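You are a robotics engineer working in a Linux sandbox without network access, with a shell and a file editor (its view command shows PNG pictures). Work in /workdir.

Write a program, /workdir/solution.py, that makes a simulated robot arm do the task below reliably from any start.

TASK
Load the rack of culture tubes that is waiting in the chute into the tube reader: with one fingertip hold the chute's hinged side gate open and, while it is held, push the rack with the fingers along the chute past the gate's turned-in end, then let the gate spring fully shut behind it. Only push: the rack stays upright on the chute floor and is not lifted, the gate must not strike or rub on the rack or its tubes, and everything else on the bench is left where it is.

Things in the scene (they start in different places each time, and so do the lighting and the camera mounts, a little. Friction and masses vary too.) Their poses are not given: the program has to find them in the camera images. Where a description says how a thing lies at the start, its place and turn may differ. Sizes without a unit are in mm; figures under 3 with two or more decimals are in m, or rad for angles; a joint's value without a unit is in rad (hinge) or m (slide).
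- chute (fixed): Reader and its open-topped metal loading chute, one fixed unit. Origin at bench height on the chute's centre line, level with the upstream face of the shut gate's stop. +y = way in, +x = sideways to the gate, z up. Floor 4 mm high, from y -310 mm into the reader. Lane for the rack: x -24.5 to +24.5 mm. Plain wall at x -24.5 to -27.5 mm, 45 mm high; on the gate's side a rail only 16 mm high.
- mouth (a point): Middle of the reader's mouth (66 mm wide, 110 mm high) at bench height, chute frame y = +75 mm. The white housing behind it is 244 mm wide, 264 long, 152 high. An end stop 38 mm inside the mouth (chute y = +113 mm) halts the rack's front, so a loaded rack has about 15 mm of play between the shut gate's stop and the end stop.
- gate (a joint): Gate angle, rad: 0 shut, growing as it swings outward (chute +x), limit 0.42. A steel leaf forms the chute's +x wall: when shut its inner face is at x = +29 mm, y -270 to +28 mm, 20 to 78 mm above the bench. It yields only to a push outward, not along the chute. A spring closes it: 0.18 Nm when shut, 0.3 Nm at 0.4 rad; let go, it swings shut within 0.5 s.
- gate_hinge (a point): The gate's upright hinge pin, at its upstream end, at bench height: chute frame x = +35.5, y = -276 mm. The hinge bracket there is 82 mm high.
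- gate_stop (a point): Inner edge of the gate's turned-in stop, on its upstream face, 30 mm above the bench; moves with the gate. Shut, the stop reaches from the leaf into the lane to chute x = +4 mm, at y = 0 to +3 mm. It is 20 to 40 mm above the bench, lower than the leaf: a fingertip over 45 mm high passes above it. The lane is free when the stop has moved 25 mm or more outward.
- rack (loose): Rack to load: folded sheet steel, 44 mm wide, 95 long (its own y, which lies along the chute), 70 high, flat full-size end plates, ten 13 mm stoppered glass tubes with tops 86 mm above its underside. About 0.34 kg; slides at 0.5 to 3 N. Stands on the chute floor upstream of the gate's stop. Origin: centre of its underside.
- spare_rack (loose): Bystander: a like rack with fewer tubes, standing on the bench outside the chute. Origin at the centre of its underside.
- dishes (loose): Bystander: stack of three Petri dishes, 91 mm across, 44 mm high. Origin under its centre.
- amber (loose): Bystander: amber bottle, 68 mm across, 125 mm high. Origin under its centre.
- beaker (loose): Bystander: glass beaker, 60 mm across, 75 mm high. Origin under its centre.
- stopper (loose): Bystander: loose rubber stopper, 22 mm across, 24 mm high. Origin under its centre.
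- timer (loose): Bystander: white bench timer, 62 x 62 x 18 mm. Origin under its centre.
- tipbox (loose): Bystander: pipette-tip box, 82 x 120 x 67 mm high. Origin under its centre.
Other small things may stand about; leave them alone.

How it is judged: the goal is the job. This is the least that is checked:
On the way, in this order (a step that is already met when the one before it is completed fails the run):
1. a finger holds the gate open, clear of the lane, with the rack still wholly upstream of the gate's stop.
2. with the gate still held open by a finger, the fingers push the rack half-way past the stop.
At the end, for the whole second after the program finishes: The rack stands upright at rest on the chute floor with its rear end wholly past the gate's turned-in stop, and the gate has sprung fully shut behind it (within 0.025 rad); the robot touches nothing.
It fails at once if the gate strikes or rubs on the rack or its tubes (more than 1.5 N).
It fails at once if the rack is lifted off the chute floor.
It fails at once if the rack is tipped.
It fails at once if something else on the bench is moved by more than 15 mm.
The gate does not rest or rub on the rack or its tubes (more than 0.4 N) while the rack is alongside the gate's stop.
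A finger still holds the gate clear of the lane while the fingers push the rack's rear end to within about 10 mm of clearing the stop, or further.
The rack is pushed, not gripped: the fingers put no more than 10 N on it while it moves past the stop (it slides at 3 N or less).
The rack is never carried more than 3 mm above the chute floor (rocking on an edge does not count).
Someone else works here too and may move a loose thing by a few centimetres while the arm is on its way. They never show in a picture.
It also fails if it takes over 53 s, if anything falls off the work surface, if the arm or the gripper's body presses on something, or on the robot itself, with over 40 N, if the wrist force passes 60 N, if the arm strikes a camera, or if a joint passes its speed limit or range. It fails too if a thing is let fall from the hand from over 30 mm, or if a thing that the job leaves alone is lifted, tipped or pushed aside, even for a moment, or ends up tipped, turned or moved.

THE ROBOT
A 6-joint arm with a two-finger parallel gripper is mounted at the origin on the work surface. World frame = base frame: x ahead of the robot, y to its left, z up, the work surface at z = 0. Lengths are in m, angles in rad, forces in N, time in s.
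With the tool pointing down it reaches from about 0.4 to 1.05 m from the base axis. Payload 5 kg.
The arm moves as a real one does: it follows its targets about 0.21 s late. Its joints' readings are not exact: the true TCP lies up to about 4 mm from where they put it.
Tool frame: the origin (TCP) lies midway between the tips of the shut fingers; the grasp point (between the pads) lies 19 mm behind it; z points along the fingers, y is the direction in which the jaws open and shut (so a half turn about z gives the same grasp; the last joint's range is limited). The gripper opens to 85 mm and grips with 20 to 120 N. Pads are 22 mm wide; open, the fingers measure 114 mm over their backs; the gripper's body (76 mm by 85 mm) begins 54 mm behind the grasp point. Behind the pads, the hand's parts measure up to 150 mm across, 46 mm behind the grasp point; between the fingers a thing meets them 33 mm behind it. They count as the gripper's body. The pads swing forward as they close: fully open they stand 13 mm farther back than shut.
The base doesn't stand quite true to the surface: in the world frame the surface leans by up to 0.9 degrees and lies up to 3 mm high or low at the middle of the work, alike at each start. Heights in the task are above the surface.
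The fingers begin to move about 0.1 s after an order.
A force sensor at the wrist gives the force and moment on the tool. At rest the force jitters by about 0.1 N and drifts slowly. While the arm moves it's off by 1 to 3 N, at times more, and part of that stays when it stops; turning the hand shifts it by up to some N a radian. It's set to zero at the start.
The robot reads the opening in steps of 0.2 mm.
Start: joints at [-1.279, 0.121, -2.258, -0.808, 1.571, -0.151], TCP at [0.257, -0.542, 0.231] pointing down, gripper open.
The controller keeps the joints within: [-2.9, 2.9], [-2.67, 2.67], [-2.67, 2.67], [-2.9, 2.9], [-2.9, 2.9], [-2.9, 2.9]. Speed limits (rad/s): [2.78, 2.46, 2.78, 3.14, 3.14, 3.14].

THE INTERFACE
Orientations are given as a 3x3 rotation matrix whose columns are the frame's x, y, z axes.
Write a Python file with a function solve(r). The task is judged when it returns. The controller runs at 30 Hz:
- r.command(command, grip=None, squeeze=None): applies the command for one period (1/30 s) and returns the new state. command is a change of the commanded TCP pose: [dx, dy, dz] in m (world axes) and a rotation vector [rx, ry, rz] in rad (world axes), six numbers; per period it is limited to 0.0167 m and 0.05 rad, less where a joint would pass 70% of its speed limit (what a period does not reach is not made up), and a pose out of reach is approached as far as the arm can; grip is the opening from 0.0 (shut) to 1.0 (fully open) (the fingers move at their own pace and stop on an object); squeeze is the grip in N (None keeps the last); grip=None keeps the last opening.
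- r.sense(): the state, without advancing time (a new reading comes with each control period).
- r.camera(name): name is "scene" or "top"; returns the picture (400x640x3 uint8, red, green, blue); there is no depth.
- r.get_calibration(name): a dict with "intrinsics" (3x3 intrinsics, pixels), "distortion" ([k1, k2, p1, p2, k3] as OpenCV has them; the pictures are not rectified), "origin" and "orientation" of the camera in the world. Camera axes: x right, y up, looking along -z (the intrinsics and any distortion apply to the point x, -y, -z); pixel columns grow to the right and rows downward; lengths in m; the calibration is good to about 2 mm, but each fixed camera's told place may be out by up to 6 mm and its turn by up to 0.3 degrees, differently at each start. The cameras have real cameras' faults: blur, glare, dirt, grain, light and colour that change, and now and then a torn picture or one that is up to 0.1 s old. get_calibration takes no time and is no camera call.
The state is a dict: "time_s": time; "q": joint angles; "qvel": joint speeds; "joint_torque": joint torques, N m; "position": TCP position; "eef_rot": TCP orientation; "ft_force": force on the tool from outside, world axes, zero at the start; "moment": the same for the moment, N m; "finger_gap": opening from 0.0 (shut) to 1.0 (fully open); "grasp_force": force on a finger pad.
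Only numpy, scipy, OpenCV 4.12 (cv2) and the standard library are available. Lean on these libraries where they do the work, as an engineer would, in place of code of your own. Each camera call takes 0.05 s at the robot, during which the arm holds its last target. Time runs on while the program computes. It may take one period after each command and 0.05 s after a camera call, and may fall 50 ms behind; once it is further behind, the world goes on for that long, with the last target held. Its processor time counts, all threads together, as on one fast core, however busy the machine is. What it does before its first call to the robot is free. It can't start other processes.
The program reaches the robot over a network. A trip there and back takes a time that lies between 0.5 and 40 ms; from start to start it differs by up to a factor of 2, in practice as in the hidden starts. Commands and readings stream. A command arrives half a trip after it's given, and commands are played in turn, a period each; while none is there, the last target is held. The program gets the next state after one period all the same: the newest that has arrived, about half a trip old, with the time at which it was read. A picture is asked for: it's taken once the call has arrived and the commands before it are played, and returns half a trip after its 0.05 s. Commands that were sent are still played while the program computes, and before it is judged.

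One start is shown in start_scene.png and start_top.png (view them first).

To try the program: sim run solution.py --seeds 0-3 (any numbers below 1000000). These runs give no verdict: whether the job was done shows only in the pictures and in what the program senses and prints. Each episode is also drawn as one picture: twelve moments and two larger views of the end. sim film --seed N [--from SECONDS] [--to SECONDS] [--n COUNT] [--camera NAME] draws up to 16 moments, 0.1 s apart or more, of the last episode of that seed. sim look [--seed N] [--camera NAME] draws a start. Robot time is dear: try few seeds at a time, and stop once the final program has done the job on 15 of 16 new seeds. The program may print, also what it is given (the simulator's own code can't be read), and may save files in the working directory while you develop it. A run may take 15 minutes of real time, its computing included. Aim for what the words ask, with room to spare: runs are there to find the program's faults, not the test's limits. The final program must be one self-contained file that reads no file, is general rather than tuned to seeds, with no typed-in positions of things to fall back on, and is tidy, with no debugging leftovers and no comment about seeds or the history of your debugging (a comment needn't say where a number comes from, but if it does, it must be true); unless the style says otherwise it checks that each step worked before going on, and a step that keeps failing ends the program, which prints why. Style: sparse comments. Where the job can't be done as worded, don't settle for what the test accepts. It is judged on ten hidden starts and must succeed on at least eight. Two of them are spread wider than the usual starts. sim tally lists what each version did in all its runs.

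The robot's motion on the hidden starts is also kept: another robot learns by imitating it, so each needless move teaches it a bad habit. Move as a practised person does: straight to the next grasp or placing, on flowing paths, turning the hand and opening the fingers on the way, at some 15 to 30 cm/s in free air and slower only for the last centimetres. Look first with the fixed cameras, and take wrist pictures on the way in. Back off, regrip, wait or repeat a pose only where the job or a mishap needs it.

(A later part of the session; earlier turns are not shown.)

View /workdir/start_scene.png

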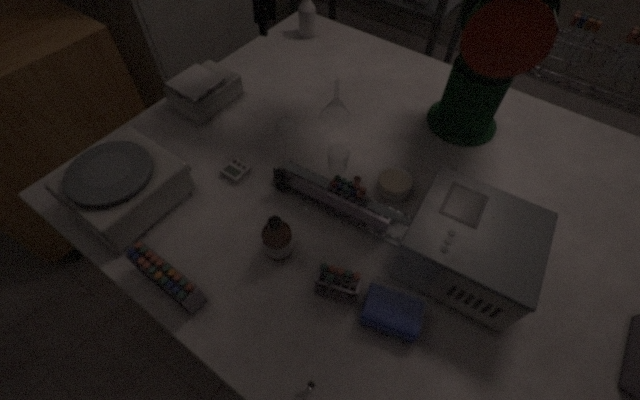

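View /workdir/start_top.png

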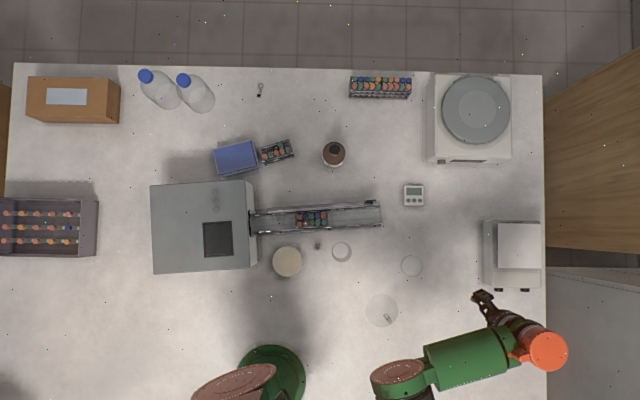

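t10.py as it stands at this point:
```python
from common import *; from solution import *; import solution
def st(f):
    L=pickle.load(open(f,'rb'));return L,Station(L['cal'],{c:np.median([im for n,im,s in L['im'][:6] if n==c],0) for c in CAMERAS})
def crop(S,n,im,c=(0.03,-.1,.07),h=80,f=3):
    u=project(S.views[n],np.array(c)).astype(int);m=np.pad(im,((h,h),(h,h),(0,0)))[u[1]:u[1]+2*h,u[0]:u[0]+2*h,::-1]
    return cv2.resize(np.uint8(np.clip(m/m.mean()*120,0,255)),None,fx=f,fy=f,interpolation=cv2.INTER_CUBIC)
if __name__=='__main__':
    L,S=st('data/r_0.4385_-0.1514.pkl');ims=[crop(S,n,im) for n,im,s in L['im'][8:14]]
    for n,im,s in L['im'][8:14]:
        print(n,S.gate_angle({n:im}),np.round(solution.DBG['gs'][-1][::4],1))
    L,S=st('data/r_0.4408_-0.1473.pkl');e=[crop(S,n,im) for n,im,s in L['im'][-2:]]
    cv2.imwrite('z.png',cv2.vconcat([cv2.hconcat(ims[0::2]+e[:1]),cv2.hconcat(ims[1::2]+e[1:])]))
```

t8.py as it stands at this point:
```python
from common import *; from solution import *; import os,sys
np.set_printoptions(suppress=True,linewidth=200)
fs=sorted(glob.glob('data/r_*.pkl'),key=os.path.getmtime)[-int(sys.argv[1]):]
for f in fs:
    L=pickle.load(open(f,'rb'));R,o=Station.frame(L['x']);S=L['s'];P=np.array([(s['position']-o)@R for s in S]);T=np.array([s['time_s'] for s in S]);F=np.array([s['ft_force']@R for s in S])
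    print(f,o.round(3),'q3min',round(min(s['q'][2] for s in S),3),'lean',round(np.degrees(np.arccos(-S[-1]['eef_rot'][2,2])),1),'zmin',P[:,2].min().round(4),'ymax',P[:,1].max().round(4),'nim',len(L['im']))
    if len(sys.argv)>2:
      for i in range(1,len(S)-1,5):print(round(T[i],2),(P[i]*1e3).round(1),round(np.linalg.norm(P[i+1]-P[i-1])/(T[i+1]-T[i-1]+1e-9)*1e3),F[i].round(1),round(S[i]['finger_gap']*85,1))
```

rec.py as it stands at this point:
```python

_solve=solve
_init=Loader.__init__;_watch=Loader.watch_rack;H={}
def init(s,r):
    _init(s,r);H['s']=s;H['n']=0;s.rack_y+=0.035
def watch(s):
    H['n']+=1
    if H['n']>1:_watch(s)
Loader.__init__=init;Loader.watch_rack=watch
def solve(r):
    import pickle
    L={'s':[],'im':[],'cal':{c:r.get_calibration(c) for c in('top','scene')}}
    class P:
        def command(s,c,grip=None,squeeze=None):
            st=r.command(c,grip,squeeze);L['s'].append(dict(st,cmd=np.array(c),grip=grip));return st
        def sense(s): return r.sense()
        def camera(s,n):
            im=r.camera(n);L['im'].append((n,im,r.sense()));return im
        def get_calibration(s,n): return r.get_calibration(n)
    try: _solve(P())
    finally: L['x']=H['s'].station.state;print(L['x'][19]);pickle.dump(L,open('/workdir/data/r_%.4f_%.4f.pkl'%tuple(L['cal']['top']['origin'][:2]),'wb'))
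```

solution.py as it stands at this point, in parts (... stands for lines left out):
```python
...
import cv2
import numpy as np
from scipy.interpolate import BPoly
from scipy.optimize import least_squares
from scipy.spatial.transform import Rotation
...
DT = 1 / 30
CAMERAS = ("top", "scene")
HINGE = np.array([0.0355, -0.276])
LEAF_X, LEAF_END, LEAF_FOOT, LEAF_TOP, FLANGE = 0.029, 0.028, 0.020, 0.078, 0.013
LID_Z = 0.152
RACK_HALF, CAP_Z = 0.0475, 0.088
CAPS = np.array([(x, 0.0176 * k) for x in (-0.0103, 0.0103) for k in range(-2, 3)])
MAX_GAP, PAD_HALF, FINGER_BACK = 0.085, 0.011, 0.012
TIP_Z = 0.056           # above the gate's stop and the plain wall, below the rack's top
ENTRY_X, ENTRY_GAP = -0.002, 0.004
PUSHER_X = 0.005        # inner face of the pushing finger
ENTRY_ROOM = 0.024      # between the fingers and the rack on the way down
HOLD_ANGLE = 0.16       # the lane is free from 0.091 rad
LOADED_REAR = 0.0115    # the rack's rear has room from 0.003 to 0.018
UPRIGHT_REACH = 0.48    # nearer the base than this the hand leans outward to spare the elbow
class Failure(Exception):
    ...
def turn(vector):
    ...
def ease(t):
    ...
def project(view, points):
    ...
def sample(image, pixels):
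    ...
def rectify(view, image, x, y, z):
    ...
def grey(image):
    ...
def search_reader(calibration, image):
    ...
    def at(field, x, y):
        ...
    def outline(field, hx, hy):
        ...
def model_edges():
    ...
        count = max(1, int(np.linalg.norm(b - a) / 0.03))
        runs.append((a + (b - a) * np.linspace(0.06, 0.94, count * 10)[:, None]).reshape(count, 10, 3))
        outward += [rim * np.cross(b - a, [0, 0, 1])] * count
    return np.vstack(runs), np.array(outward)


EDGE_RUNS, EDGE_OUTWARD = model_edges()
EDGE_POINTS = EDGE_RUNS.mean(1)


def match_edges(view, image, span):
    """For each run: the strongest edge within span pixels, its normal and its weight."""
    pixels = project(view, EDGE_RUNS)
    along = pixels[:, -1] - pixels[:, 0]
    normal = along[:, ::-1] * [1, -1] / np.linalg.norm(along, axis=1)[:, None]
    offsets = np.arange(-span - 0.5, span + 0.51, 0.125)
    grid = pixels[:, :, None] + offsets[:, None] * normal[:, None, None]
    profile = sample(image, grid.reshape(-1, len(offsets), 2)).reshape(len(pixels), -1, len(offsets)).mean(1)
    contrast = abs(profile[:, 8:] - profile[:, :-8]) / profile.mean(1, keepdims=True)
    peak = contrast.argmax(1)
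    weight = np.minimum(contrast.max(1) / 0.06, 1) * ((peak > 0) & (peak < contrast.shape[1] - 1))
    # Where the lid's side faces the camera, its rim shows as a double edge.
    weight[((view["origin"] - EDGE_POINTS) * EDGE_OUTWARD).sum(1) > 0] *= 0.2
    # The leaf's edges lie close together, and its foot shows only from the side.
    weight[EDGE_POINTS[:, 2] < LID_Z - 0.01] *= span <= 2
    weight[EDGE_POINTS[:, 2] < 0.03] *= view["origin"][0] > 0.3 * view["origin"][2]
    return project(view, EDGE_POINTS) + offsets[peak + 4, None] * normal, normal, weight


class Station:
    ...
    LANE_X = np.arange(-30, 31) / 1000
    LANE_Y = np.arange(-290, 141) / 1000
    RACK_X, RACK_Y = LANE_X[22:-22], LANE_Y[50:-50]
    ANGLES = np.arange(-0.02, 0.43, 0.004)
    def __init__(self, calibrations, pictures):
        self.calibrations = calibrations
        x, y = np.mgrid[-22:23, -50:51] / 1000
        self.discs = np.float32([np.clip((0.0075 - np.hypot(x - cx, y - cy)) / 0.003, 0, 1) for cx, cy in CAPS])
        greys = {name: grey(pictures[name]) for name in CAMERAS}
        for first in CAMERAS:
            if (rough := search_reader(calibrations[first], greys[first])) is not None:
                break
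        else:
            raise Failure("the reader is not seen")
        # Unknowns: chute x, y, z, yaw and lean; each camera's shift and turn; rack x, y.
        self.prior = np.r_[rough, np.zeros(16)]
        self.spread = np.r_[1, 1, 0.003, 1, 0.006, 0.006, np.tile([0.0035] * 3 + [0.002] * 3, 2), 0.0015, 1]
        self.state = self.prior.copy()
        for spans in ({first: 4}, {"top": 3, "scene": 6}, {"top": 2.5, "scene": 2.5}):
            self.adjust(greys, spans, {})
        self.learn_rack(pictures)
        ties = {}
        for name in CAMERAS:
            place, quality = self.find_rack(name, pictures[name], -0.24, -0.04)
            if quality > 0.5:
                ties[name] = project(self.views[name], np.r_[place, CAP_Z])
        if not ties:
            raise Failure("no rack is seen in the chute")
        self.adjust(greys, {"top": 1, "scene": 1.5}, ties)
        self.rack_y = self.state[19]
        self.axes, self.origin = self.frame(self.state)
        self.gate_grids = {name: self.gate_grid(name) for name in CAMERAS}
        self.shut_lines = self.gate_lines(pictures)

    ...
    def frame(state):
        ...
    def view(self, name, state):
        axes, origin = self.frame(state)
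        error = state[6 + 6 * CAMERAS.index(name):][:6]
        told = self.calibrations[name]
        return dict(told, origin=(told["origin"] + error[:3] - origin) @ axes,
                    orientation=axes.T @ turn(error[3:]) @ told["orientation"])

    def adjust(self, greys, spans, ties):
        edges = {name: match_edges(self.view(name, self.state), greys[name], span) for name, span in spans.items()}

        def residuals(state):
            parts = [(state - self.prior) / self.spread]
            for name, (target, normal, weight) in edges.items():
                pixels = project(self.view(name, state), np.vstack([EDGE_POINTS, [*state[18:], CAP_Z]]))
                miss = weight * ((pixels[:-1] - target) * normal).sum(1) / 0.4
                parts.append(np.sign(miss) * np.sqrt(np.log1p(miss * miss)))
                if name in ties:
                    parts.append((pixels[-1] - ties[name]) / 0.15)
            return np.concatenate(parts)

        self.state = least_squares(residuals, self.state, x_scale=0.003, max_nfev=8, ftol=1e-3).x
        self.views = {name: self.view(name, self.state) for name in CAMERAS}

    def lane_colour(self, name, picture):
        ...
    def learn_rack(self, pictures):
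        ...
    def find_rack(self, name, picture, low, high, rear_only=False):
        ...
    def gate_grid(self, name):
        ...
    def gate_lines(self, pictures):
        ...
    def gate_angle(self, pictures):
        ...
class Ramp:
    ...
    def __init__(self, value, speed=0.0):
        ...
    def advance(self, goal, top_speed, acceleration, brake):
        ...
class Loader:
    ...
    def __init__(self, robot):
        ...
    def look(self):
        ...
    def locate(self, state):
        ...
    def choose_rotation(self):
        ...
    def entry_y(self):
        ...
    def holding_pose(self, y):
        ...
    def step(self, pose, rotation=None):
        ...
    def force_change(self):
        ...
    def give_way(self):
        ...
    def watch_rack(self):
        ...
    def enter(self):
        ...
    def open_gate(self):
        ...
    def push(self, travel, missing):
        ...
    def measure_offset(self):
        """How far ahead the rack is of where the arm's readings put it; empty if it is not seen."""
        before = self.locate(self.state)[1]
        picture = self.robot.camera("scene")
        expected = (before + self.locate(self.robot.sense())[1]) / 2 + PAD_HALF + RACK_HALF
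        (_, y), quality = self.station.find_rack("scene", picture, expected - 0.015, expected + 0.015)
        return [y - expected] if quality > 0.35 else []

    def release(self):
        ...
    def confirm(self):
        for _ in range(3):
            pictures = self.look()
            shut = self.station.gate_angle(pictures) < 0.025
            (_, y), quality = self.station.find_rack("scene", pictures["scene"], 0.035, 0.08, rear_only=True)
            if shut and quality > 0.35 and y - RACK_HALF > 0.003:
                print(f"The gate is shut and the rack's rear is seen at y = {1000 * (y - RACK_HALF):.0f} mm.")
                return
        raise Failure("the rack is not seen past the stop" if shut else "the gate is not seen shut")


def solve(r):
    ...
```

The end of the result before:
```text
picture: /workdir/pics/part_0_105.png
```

```bash
cd /workdir; sed -i 's/;s.rack_y+=0.035//; s/if H\[.n.\]>1:_watch(s)/_watch(s)/' rec.py; cat solution.py rec.py > dev.py; sim run dev.py --seeds 105; cat > t14.py <<'E'
from t10 import *; import os
np.set_printoptions(suppress=True,linewidth=200)
f=sorted(glob.glob('data/r_*.pkl'),key=os.path.getmtime)[-1];L,S=st(f);print(f,(S.state*1e3).round(1));rows=[]
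for k in(0,1,-1):
    n,im,s=L['im'][k];m=crop(S,n,im,(0,.02,.07),130,3);u=project(S.views[n],np.array((0,.02,.07))).astype(int)
    if k>=0:
      for p in project(S.views[n],EDGE_POINTS):cv2.circle(m,tuple(np.round((p-u+130+.5)*3-.5).astype(int)),1,(0,0,255),-1)
    rows.append(m)
for n,im,s in L['im']:
    p,q=S.find_rack(n,im,-.24,.08);print(n,((s['position']-S.origin)@S.axes*1e3).round(1),(p*1e3).round(1),round(q,2),S.find_rack(n,im,.035,.08,True))
cv2.imwrite('z.png',cv2.hconcat(rows))
E
python3 t14.py
```

View /workdir/z.png

```text
seed 105: ran (12.18 s, 0.24 s of it while the program computed)
  peaks (forces smoothed over 0.04 s; joint_speed as a share of its limit): {'wrist_N': 5.61, 'joint_speed': 0.35}
  printed:
    The gate is held open at 0.32 rad.
    Stopped: the rack is not seen past the stop.
    -0.096147503819211
seed 105 drawn, picture: /workdir/pics/film_35_105.png
1 run
data/r_0.4400_-0.1330.pkl [492.2  84.9   0.3   5.5   3.5  -1.2   4.4  -4.2   1.7  -0.7  -1.6   0.1  -4.4   4.2  -2.1  -0.1   0.8  -1.1  -1.6 -96.1]
top [-238.4 -624.8  233.2] [ -1.8 -96.1] 0.82 (array([0.00628977, 0.03213236]), 0.24682560563087463)
scene [-238.4 -624.8  233.3] [  -6.3 -169.8] 0.3 (array([0.00088255, 0.05322042]), 0.46654394268989563)
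top [-238.4 -624.8  233.3] [ -1.8 -96.1] 0.82 (array([0.00623458, 0.03222397]), 0.2563171088695526)
scene [-238.4 -624.8  233.4] [  -6.4 -169.6] 0.3 (array([0.00304522, 0.05808023]), 0.4826917350292206)
top [-238.4 -624.8  233.4] [ -1.8 -96.1] 0.82 (array([0.00663048, 0.03222438]), 0.23599529266357422)
scene [-238.4 -624.8  233.4] [  -6.2 -169.7] 0.3 (array([0.00044782, 0.05628858]), 0.46350792050361633)
scene [ -59.1 -289.   215.4] [  -6.5 -169.7] 0.3 (array([0.00209977, 0.04890198]), 0.3443315029144287)
scene [ -52.1 -275.7  211. ] [  -6.4 -170.1] 0.3 (array([0.00302937, 0.07633449]), 0.38323578238487244)
scene [ -47.3 -264.7  205.8] [  -6.5 -170.2] 0.29 (array([-0.0000858 ,  0.06704352]), 0.4747873842716217)
scene [ -11.6 -200.4  151.8] [  -6.5 -169.6] 0.32 (array([0.00038235, 0.05998791]), 0.4278337061405182)
scene [ -10.1 -194.4  139.4] [  -6.4 -170.3] 0.3 (array([-0.00090369,  0.03980619]), 0.3552110195159912)
scene [ -10.3 -190.2  129.4] [  -6.1 -170.5] 0.29 (array([0.0068109 , 0.05954958]), 0.3422639071941376)
top [  18.8 -165.    54.7] [ -1.1 -95.2] 0.35 (array([-0.00321374,  0.08186711]), 0.3776189386844635)
scene [  18.9 -164.2   54.7] [  -6.2 -170.4] 0.28 (array([0.0067774 , 0.08251161]), 0.32239437103271484)
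scene [ 24.3 -89.3  52.8] [   5.9 -128.9] 0.36 (array([-0.00027894,  0.07912344]), 0.3712959885597229)
scene [ 26.7 -70.   52.6] [ -6.5 -83.3] 0.3 (array([0.00557554, 0.08206774]), 0.18057140707969666)
scene [ 28.2 -52.   52.1] [ -5.7 -64.8] 0.31 (array([-0.00464451,  0.03932108]), 0.13001897931098938)
top [  7.6 -40.2 152.5] [-7.4 23.5] 0.28 (array([0.00616572, 0.06007756]), 0.18769465386867523)
scene [  7.5 -41.3 155.5] [-6.3 -9.6] 0.28 (array([-0.00196069,  0.081461  ]), 0.15496379137039185)
top [  7.6 -41.9 156.9] [-7.4 22.8] 0.26 (array([0.00532974, 0.05984505]), 0.17643705010414124)
scene [  7.5 -42.2 156.9] [-6.5 -9.5] 0.29 (array([-0.00272497,  0.08105823]), 0.15341641008853912)
top [  7.1 -42.3 156.1] [-7.4 21.5] 0.28 (array([0.00615636, 0.05878732]), 0.19452516734600067)
scene [  6.7 -42.3 155.1] [-6.6 -9.9] 0.29 (array([-0.00332472,  0.08138264]), 0.18778887391090393)
```

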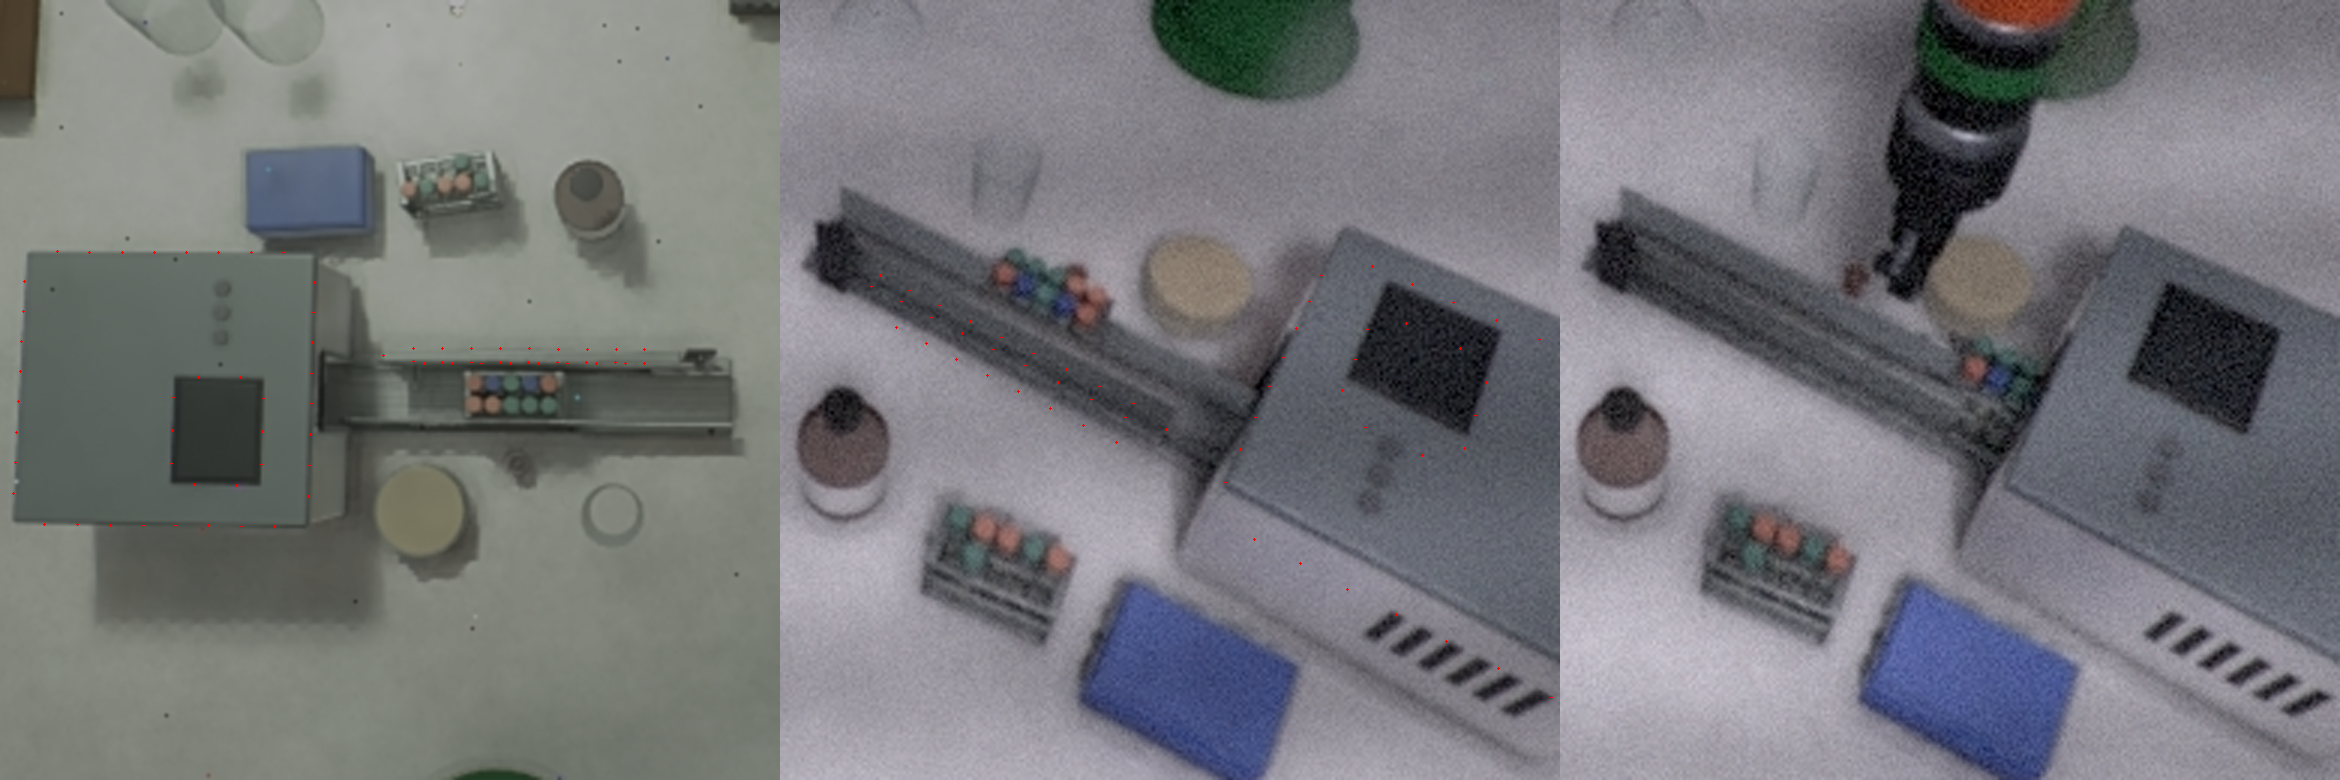

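```bash
cd /workdir; python3 - <<'E'
s=open('solution.py').read()
a=s.index("def match_edges");b=s.index("    offsets = np.arange(-span")
s=s[:a]+'''def edge_pixels(view):
    pixels = project(view, EDGE_RUNS)
    along = pixels[:, -1] - pixels[:, 0]
    return pixels, along[:, ::-1] * [1, -1] / np.linalg.norm(along, axis=1)[:, None]


def best_shift(view, image, reach=16):
    """The shift in pixels that lays the lid and its display best on the picture's edges."""
    pixels, normal = (part[ON_LID] for part in edge_pixels(view))
    shifts = np.mgrid[-reach:reach + 1, -reach:reach + 1].reshape(2, -1).T
    grid, light = pixels[:, 1::2, None] + shifts, np.log(image)
    a, b = (sample(light, (grid + side * normal[:, None, None]).reshape(-1, len(shifts), 2)) for side in (1, -1))
    contrast = (a - b).reshape(len(pixels), -1, len(shifts)).mean(1)
    return shifts[np.tanh(abs(contrast) / 0.2).sum(0).argmax()]


def match_edges(view, image, span, shift):
    """For each run: the strongest edge within span pixels, its normal and its weight."""
    pixels, normal = edge_pixels(view)
    pixels += shift
'''+s[b:]
s=s.replace("EDGE_POINTS = EDGE_RUNS.mean(1)\n","EDGE_POINTS = EDGE_RUNS.mean(1)\nON_LID = EDGE_POINTS[:, 2] > LID_Z - 0.01\n").replace("weight[EDGE_POINTS[:, 2] < LID_Z - 0.01]","weight[~ON_LID]")
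s=s.replace("return project(view, EDGE_POINTS) + offsets","return project(view, EDGE_POINTS) + shift + offsets")
s=s.replace('''        for spans in ({first: 4}, {"top": 3, "scene": 6}, {"top": 2.5, "scene": 2.5}):
            self.adjust(greys, spans, {})
''','''        self.adjust(greys, {first: 4}, rough=True)
        self.adjust(greys, {"top": 3, "scene": 3}, rough=True)
        for _ in range(2):
            self.adjust(greys, {"top": 2.5, "scene": 2.5})
''')
s=s.replace('''    def adjust(self, greys, spans, ties):
        edges = {name: match_edges(self.view(name, self.state), greys[name], span) for name, span in spans.items()}
''','''    def adjust(self, greys, spans, ties=(), rough=False):
        """Fit the unknowns to the edges in the pictures and to the rack's pixel in each (ties)."""
        edges, softness = {}, 5 if rough else 0.4
        for name, span in spans.items():
            view = self.view(name, self.state)
            edges[name] = match_edges(view, greys[name], span, best_shift(view, greys[name]) if rough else 0)
''').replace("* normal).sum(1) / 0.4","* normal).sum(1) / softness").replace("np.sqrt(np.log1p(miss * miss)))","np.sqrt(np.log1p(miss * miss)) * softness / 0.4)")
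s=s.replace("(rough := search_reader","(guess := search_reader").replace("np.r_[rough, np.zeros","np.r_[guess, np.zeros")
s=s.replace("if shut and quality > 0.35","if shut and quality > 0.5").replace("return [y - expected] if quality > 0.35","return [y - expected] if quality > 0.45")
open('solution.py','w').write(s)
E
cat > t15.py <<'E'
from t10 import *; import os,time
np.set_printoptions(suppress=True,linewidth=200);rng=np.random.default_rng(0)
D=[(d['cal'],{c:np.median(d[c],0) for c in CAMERAS}) for d in load()]
for f in sorted(glob.glob('data/r_*.pkl'),key=os.path.getmtime)[-6:]:
    L=pickle.load(open(f,'rb'));D.append((L['cal'],{c:np.median([im for n,im,s in L['im'][:6] if n==c],0) for c in CAMERAS}))
pts=np.array([[0,-.16,.08],[0,0,.08]])
for cal,pics in D:
    t=time.time();A=Station(cal,pics);t=time.time()-t;e=[]
    for k in range(5):
        c2={n:dict(c,origin=c['origin']+rng.uniform(-.006,.006,3),orientation=turn(rng.uniform(-.003,.003,3))@c['orientation']) for n,c in cal.items()}
        B=Station(c2,pics);e.append(max(abs(project(A.views[n],pts)-project(B.views[n],pts)).max() for n in CAMERAS))
    print((A.state*1e3).round(1)[[0,1,2,3,4,5,6,7,18,19]],[round(A.find_rack(n,pics[n],-.24,-.04)[1],2) for n in CAMERAS],A.gate_angle(pics).round(3),np.round(e,1),round(t,2))
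E
python3 t15.py; python3 t14.py | cut -c1-70
```

```text
[ 497.1   13.4   -1.1 -194.1    3.3    2.    -5.3   -1.7    1.3  -65.3] [0.8, 0.73] 0.0 [0.2 0.2 0.5 0.2 0.2] 0.93
[417.3 103.   -3.7 177.3   0.7  -3.7   0.9  -3.5   0.4 -88.1] [0.82, 0.73] -0.008 [0.6 0.5 0.1 0.4 0.7] 0.82
[ 493.6   95.    -0.6 -161.7    2.3   -3.1   -3.9    1.1    0.4  -72.6] [0.82, 0.72] 0.004 [0.1 0.1 0.2 0.2 0.1] 0.84
[427.1  71.9  -3.   35.8   1.6  -3.7  -1.6   0.3  -1.6 -87.8] [0.8, 0.69] 0.0 [0.1 0.2 0.2 0.1 0.1] 0.68
[481.7   6.1  -1.9 -88.1   2.7  -2.2  -0.8  -1.1  -0.9 -89. ] [0.8, 0.7] -0.004 [0.3 0.1 0.3 0.4 0.2] 0.65
[ 483.8   67.2   -1.1 -173.2    5.4   -5.5   -1.1   -0.4    1.1  -89.3] [0.82, 0.69] -0.004 [0.1 0.1 0.2 0.1 0.1] 0.79
[ 447.8    0.9    0.9 -109.2   -4.9   -3.8   -0.1    1.4    0.3  -65.2] [0.81, 0.71] 0.008 [0.1 0.1 0.1 0.2 0.3] 0.65
[494.2 -43.2  -0.2 -49.8  -0.1  -3.3   1.6   0.8   1.9 -77.3] [0.83, 0.72] -0.012 [0.2 0.1 0.1 0.2 0.1] 0.81
[514.8 125.9  -2.2 110.4  -1.2  -9.1  -0.4   0.6   1.6 -89.7] [0.81, 0.74] -0.008 [0.1 0.2 0.2 0.2 0.2] 0.84
[485.1 -29.5  -2.  109.4   2.8  -2.6  -5.2  -0.3   1.5 -64.5] [0.8, 0.71] -0.008 [0.1 0.1 0.1 0.3 0.3] 0.67
[ 517.8  -92.8   -1.3 -145.7    3.3    1.3    0.     2.     1.3 -100.2] [0.81, 0.7] -0.012 [0.1 0.1 0.2 0.1 0.2] 0.72
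[ 425.1  -96.    -0.9 -189.1    1.6   -3.8    0.7   -1.     0.6  -63.9] [0.81, 0.68] -0.008 [0.1 0.1 0.1 0.2 0.2] 0.86
[ 529.1   46.5   -5.7 -137.8   -0.1    2.2   -2.3   -2.7    1.2  -97.1] [0.82, 0.73] -0.008 [0.9 0.4 1.  0.3 0.2] 0.82
[640.1  24.4   0.6 -94.3  -3.3  -5.3  -3.8  -0.8  -1.1 -63.6] [0.81, 0.76] 0.0 [0.3 0.5 0.7 0.1 0.2] 0.82
[ 446.8   19.6   -0.9    6.3   -0.7   -6.2   -0.5    0.5   -0.4 -103.4] [0.81, 0.68] -0.004 [0.1 0.1 0.1 0.  0. ] 0.76
[ 493.1  -85.7    1.9 -162.6    5.2    0.8   -1.5   -2.7   -0.6  -61.2] [0.81, 0.68] 0.0 [0.2 0.2 0.3 0.2 0.3] 0.76
[ 443.7   21.5   -0.2 -158.2    3.8   -2.3   -1.3    2.1    0.1  -67.1] [0.81, 0.69] 0.008 [0.1 0.1 0.1 0.2 0.1] 0.72
[480.6  58.1  -2.2   3.1   0.8  -5.2  -0.   -2.2   0.5 -80.4] [0.81, 0.71] 0.0 [0.5 0.2 0.2 0.2 0.2] 0.59
[523.7  27.7  -1.6  61.3   2.8  -1.9  -2.8   1.2  -0.5 -61.8] [0.81, 0.72] -0.004 [0.1 0.6 0.2 0.2 0.1] 0.9
[479.6  83.9   1.6   5.8   1.   -1.3  -4.4  -4.6  -1.2 -96.1] [0.81, 0.71] 0.0 [0.3 0.2 0.2 0.1 0.3] 0.83
data/r_0.4400_-0.1330.pkl [479.6  83.9   1.6   5.8   1.   -1.3  -4.4  
top [-225.9 -624.4  230.4] [ -1.5 -96. ] 0.81 (array([0.00637744, 0.03
scene [-225.9 -624.4  230.4] [ -1.1 -96.1] 0.71 (array([-0.00612015,  
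top [-225.9 -624.4  230.5] [ -1.5 -96. ] 0.81 (array([0.00632615, 0.03
scene [-225.9 -624.4  230.5] [ -1.1 -96.1] 0.71 (array([-0.0060173 ,  
top [-225.9 -624.4  230.6] [ -1.5 -96. ] 0.81 (array([0.00674849, 0.03
scene [-225.9 -624.4  230.6] [ -1.2 -96.2] 0.71 (array([-0.0047285 ,  
scene [ -46.5 -288.7  213.4] [ -1.4 -96.1] 0.72 (array([-0.00570006,  
scene [ -39.5 -275.3  209. ] [ -1.2 -96.2] 0.71 (array([-0.00709889,  
scene [ -34.7 -264.3  203.9] [ -1.  -96.1] 0.71 (array([-0.00579654,  
scene [   1.  -199.8  150. ] [ -1.2 -96.2] 0.71 (array([-0.00700927,  
scene [   2.6 -193.8  137.6] [ -1.1 -96.2] 0.71 (array([-0.00291528,  
scene [   2.3 -189.7  127.6] [ -1.3 -96.3] 0.71 (array([-0.00734448,  
top [  31.4 -164.2   53. ] [ -0.8 -94.8] 0.37 (array([-0.00212853,  0.
scene [  31.5 -163.4   53. ] [ -1.2 -96.2] 0.71 (array([-0.00707147,  
scene [ 36.9 -88.6  51.2] [ -2.8 -29.8] 0.71 (array([-0.0073639 ,  0.0
scene [ 39.4 -69.2  51.1] [ -2.5 -10.5] 0.71 (array([-0.0071755,  0.06
scene [ 40.8 -51.2  50.7] [-2.5  7.4] 0.71 (array([-0.00706112,  0.079
top [ 20.3 -39.6 151. ] [-7.5 22.5] 0.27 (array([0.00647893, 0.0599494
scene [ 20.2 -40.8 154.1] [-2.  63.3] 0.48 (array([-0.00185824,  0.063
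top [ 20.3 -41.4 155.4] [-7.5 21.6] 0.25 (array([0.00577393, 0.0597455
scene [ 20.2 -41.7 155.5] [-2.2 63.2] 0.49 (array([-0.00217686,  0.063
top [ 19.8 -41.8 154.6] [-7.5 20.6] 0.26 (array([0.00645163, 0.0586477
scene [ 19.3 -41.8 153.7] [-1.7 63.2] 0.5 (array([-0.00209764,  0.0634
```

```bash
cd /workdir; sim run solution.py --seeds 200-207 | grep -v 'printed:\|drawn' | sed 's/peaks.*limit)://'
```

```text
seed 200: ran (11.71 s, 0.21 s of it while the program computed)
   {'wrist_N': 4.22, 'joint_speed': 0.33}
    The gate is held open at 0.16 rad.
    The gate is shut and the rack's rear is seen at y = 13 mm.
seed 201: ran (11.37 s, 0.25 s of it while the program computed)
   {'wrist_N': 4.33, 'joint_speed': 0.33}
    The gate is held open at 0.18 rad.
    The gate is shut and the rack's rear is seen at y = 14 mm.
seed 202: ran (11.27 s, 0.22 s of it while the program computed)
   {'wrist_N': 4.91, 'joint_speed': 0.27}
    The gate is held open at 0.18 rad.
    The gate is shut and the rack's rear is seen at y = 14 mm.
seed 203: ran (11.32 s, 0.26 s of it while the program computed)
   {'wrist_N': 3.55, 'joint_speed': 0.3}
    The gate is held open at 0.17 rad.
    The gate is shut and the rack's rear is seen at y = 13 mm.
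seed 204: ran (11.37 s, 0.23 s of it while the program computed)
   {'wrist_N': 4.96, 'joint_speed': 0.35}
    The gate is held open at 0.23 rad.
    The gate is shut and the rack's rear is seen at y = 13 mm.
seed 205: ran (11.72 s, 0.24 s of it while the program computed)
   {'wrist_N': 4.88, 'joint_speed': 0.33}
    The gate is held open at 0.19 rad.
    The gate is shut and the rack's rear is seen at y = 14 mm.
seed 206: ran (11.8 s, 0.23 s of it while the program computed)
   {'wrist_N': 5.04, 'joint_speed': 0.31}
    The gate is held open at 0.16 rad.
    The gate is shut and the rack's rear is seen at y = 11 mm.
seed 207: ran (11.3 s, 0.26 s of it while the program computed)
   {'wrist_N': 4.54, 'joint_speed': 0.28}
    The gate is held open at 0.16 rad.
    The gate is shut and the rack's rear is seen at y = 13 mm.
8 run
```

```bash
cd /workdir; sim run solution.py --seeds 208-215 | grep -v 'printed:\|drawn' | sed 's/peaks.*limit)://'; python3 -c "
import cv2,glob
t=[]
for s in range(200,216):
    m=cv2.imread(sorted(glob.glob('pics/film_*_%d.png'%s))[-1]);a=cv2.resize(m[0:225,0:300],(600,450),interpolation=cv2.INTER_CUBIC);b=m[675:,600:]
    t.append(cv2.convertScaleAbs(cv2.hconcat([a[130:410,220:480],b[130:410,220:480]]),alpha=1.3))
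cv2.imwrite('z.png',cv2.vconcat([cv2.hconcat(t[i:i+4]) for i in range(0,16,4)]))"; sim film --seed 204 --from 3.4 --to 10.2 --n 12 --camera scene; sim tally solution.py | tail; grep -n "DBG\|seed" solution.py
```

View /workdir/z.png

```text
seed 208: ran (11.42 s, 0.24 s of it while the program computed)
   {'wrist_N': 3.62, 'joint_speed': 0.35}
    The gate is held open at 0.20 rad.
    The gate is shut and the rack's rear is seen at y = 14 mm.
seed 209: ran (11.27 s, 0.25 s of it while the program computed)
   {'wrist_N': 4.11, 'joint_speed': 0.36}
    The gate is held open at 0.19 rad.
    Stopped: the gate is not seen shut.
seed 210: ran (11.27 s, 0.22 s of it while the program computed)
   {'wrist_N': 4.47, 'joint_speed': 0.3}
    The gate is held open at 0.20 rad.
    The gate is shut and the rack's rear is seen at y = 14 mm.
seed 211: ran (10.92 s, 0.23 s of it while the program computed)
   {'wrist_N': 4.01, 'joint_speed': 0.3}
    The gate is held open at 0.14 rad.
    The gate is shut and the rack's rear is seen at y = 14 mm.
seed 212: ran (11.66 s, 0.23 s of it while the program computed)
   {'wrist_N': 5.0, 'joint_speed': 0.31}
    The gate is held open at 0.19 rad.
    The gate is shut and the rack's rear is seen at y = 13 mm.
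seed 213: ran (10.94 s, 0.24 s of it while the program computed)
   {'wrist_N': 4.28, 'joint_speed': 0.32}
    The gate is held open at 0.18 rad.
    The gate is shut and the rack's rear is seen at y = 13 mm.
seed 214: ran (11.2 s, 0.23 s of it while the program computed)
   {'wrist_N': 4.3, 'joint_speed': 0.31}
    The gate is held open at 0.18 rad.
    The gate is shut and the rack's rear is seen at y = 14 mm.
seed 215: ran (11.77 s, 0.28 s of it while the program computed)
   {'wrist_N': 4.99, 'joint_speed': 0.25}
    The gate is held open at 0.21 rad.
    The gate is shut and the rack's rear is seen at y = 13 mm.
8 run
picture: /workdir/pics/part_1_204.png
version 1, grab.py: 14 runs, on seeds 0-13; peak wrist force 0 N, highest fall 0 mm, largest shift of a thing to be left alone 0 mm
version 2, dev.py: 1 runs, on seeds 0; peak wrist force 26 N, highest fall 0 mm, largest shift of a thing to be left alone 0 mm
version 3, dev.py: 2 runs, on seeds 1,13; peak wrist force 4 N, highest fall 0 mm, largest shift of a thing to be left alone 0 mm
version 4, dev.py: 8 runs, on seeds 3,6,11,20-24; peak wrist force 5 N, highest fall 0 mm, largest shift of a thing to be left alone 0 mm
version 5, dev.py: 1 runs, on seeds 22; peak wrist force 3 N, highest fall 0 mm, largest shift of a thing to be left alone 0 mm
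version 6, solution.py: 8 runs, on seeds 100-107; peak wrist force 6 N, highest fall 0 mm, largest shift of a thing to be left alone 0 mm
version 7, dev.py: 1 runs, on seeds 105; peak wrist force 6 N, highest fall 0 mm, largest shift of a thing to be left alone 0 mm
version 8, solution.py as it stands: 16 runs, on seeds 200-215; peak wrist force 5 N, highest fall 0 mm, largest shift of a thing to be left alone 0 mm
```

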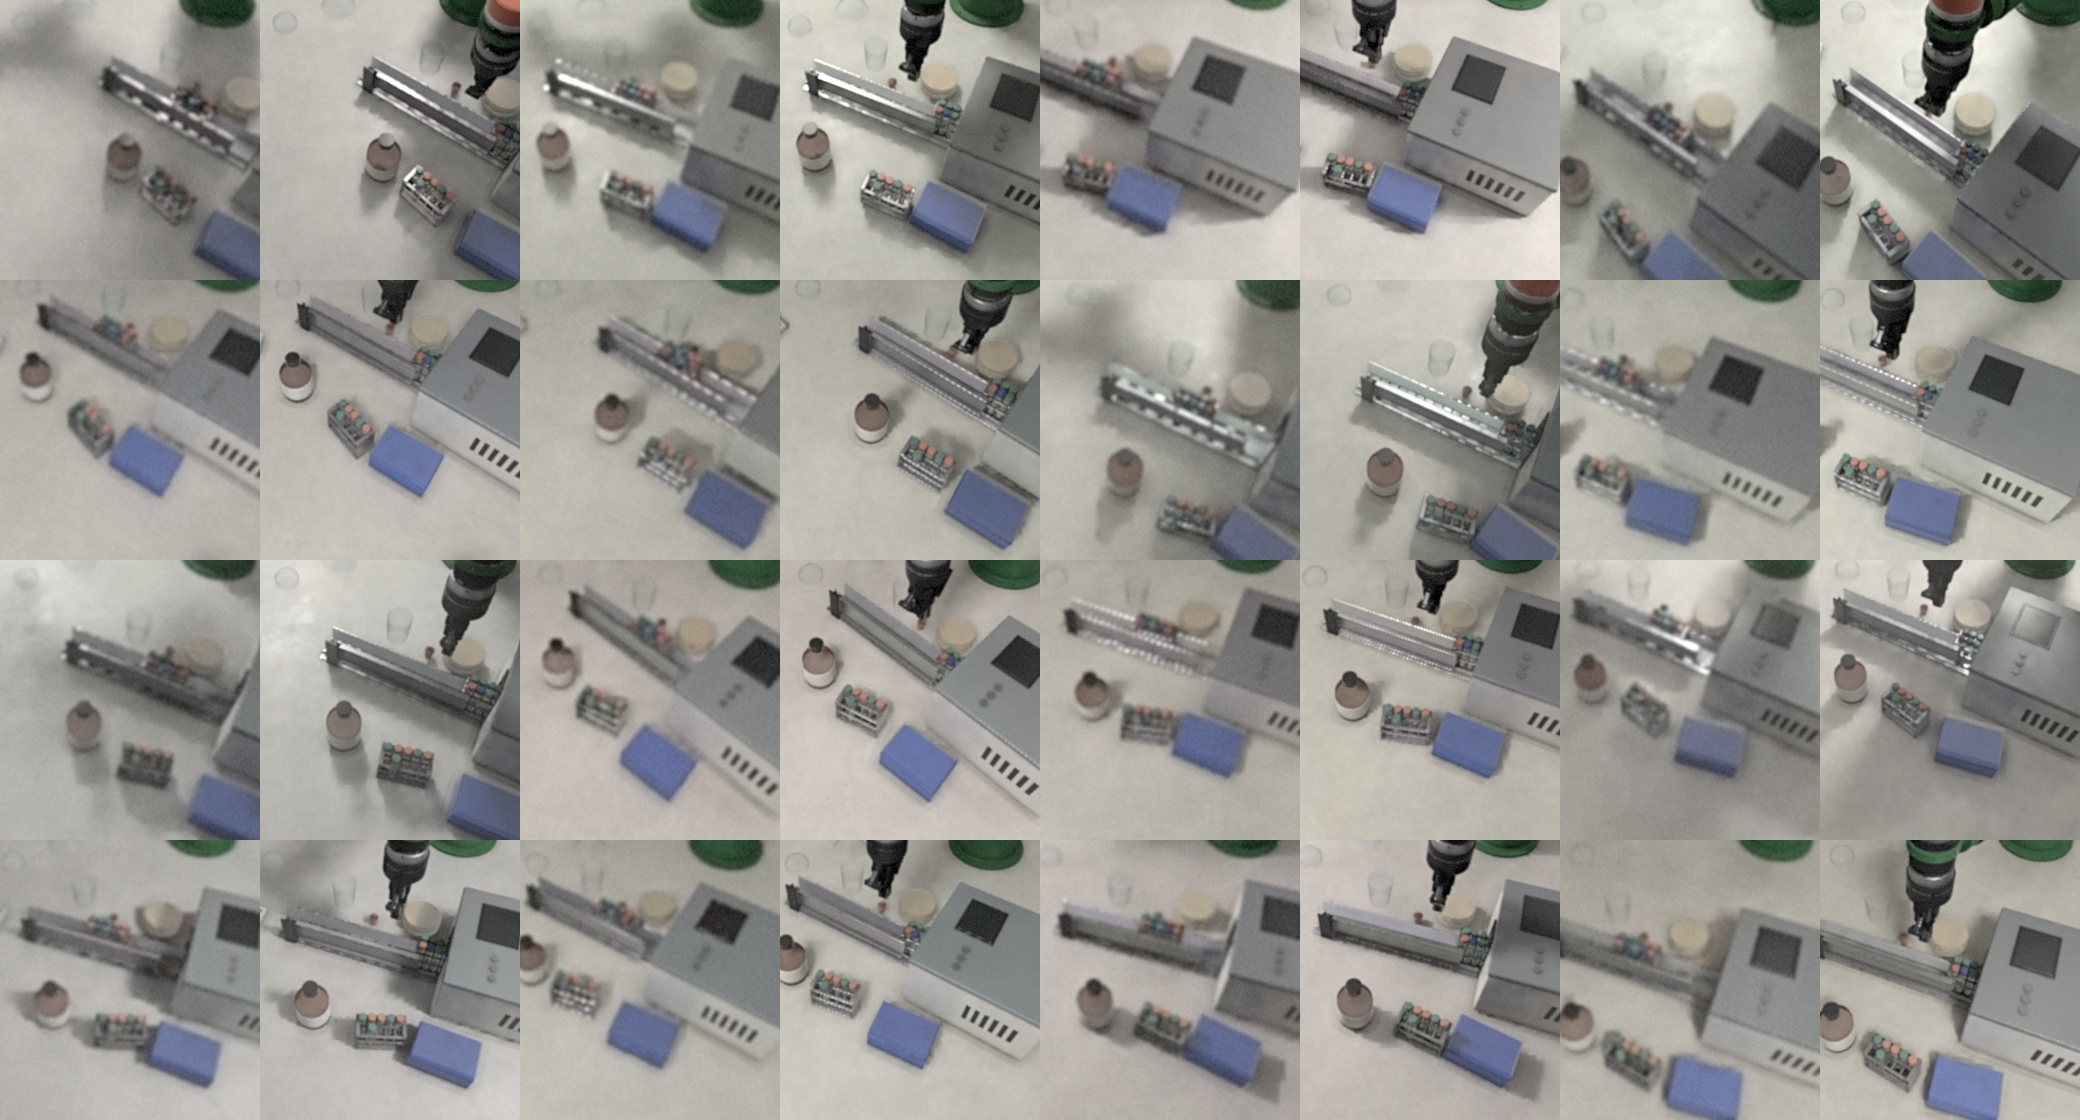

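```bash
cd /workdir; python3 -c "
import cv2,glob
m=cv2.imread(sorted(glob.glob('pics/film_*_209.png'))[-1]);f=lambda i:cv2.resize(i,None,fx=3.5,fy=3.5,interpolation=cv2.INTER_CUBIC)
cv2.imwrite('z.png',cv2.hconcat([f(m[810:1020,170:430]),f(m[800:1010,830:1090])]))"
```

View /workdir/z.png

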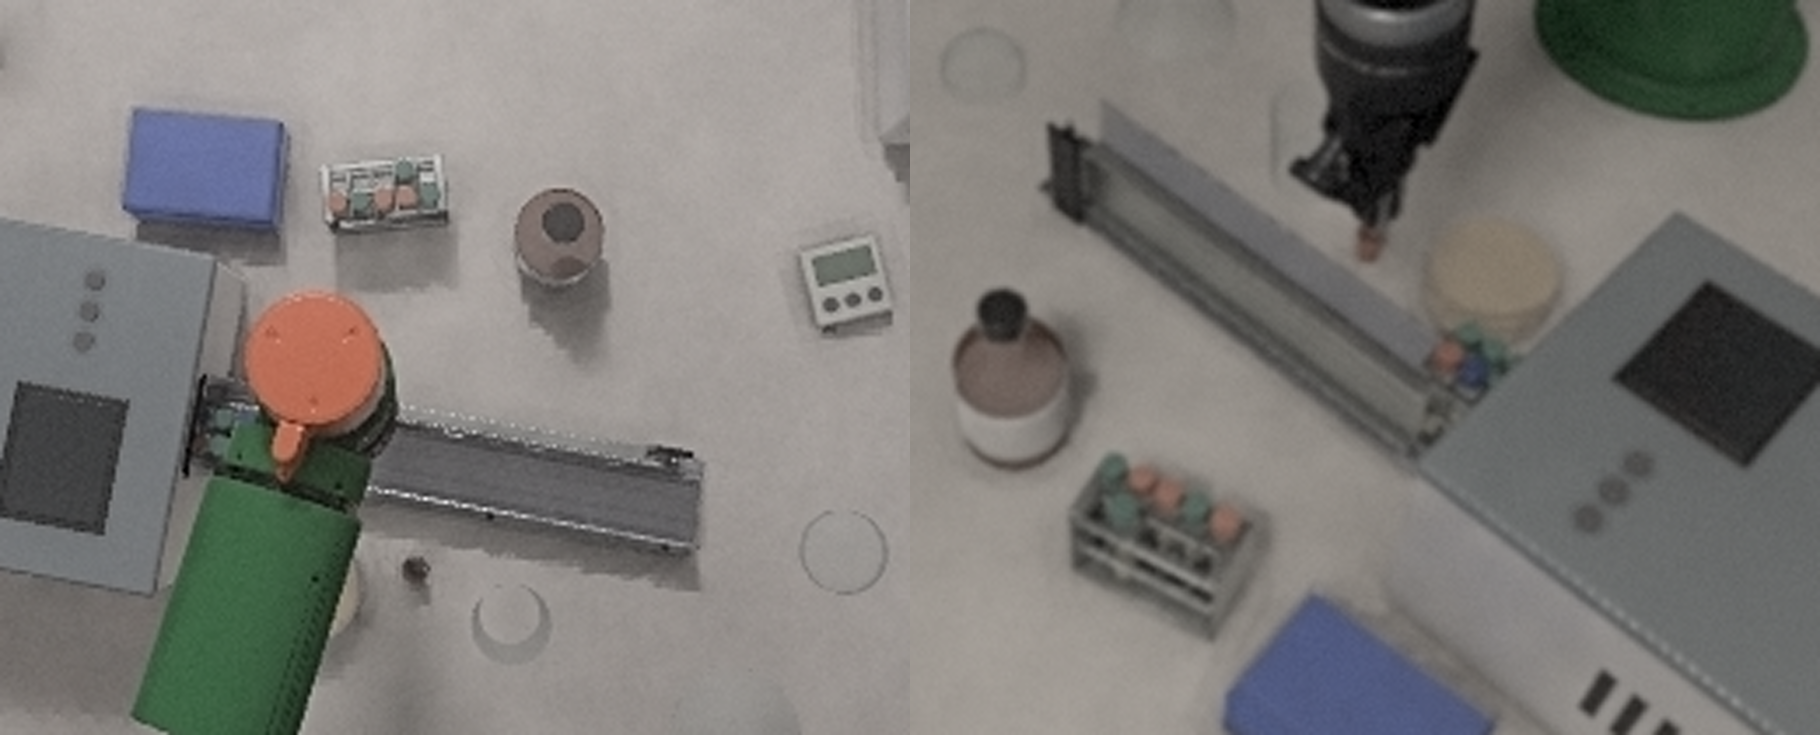

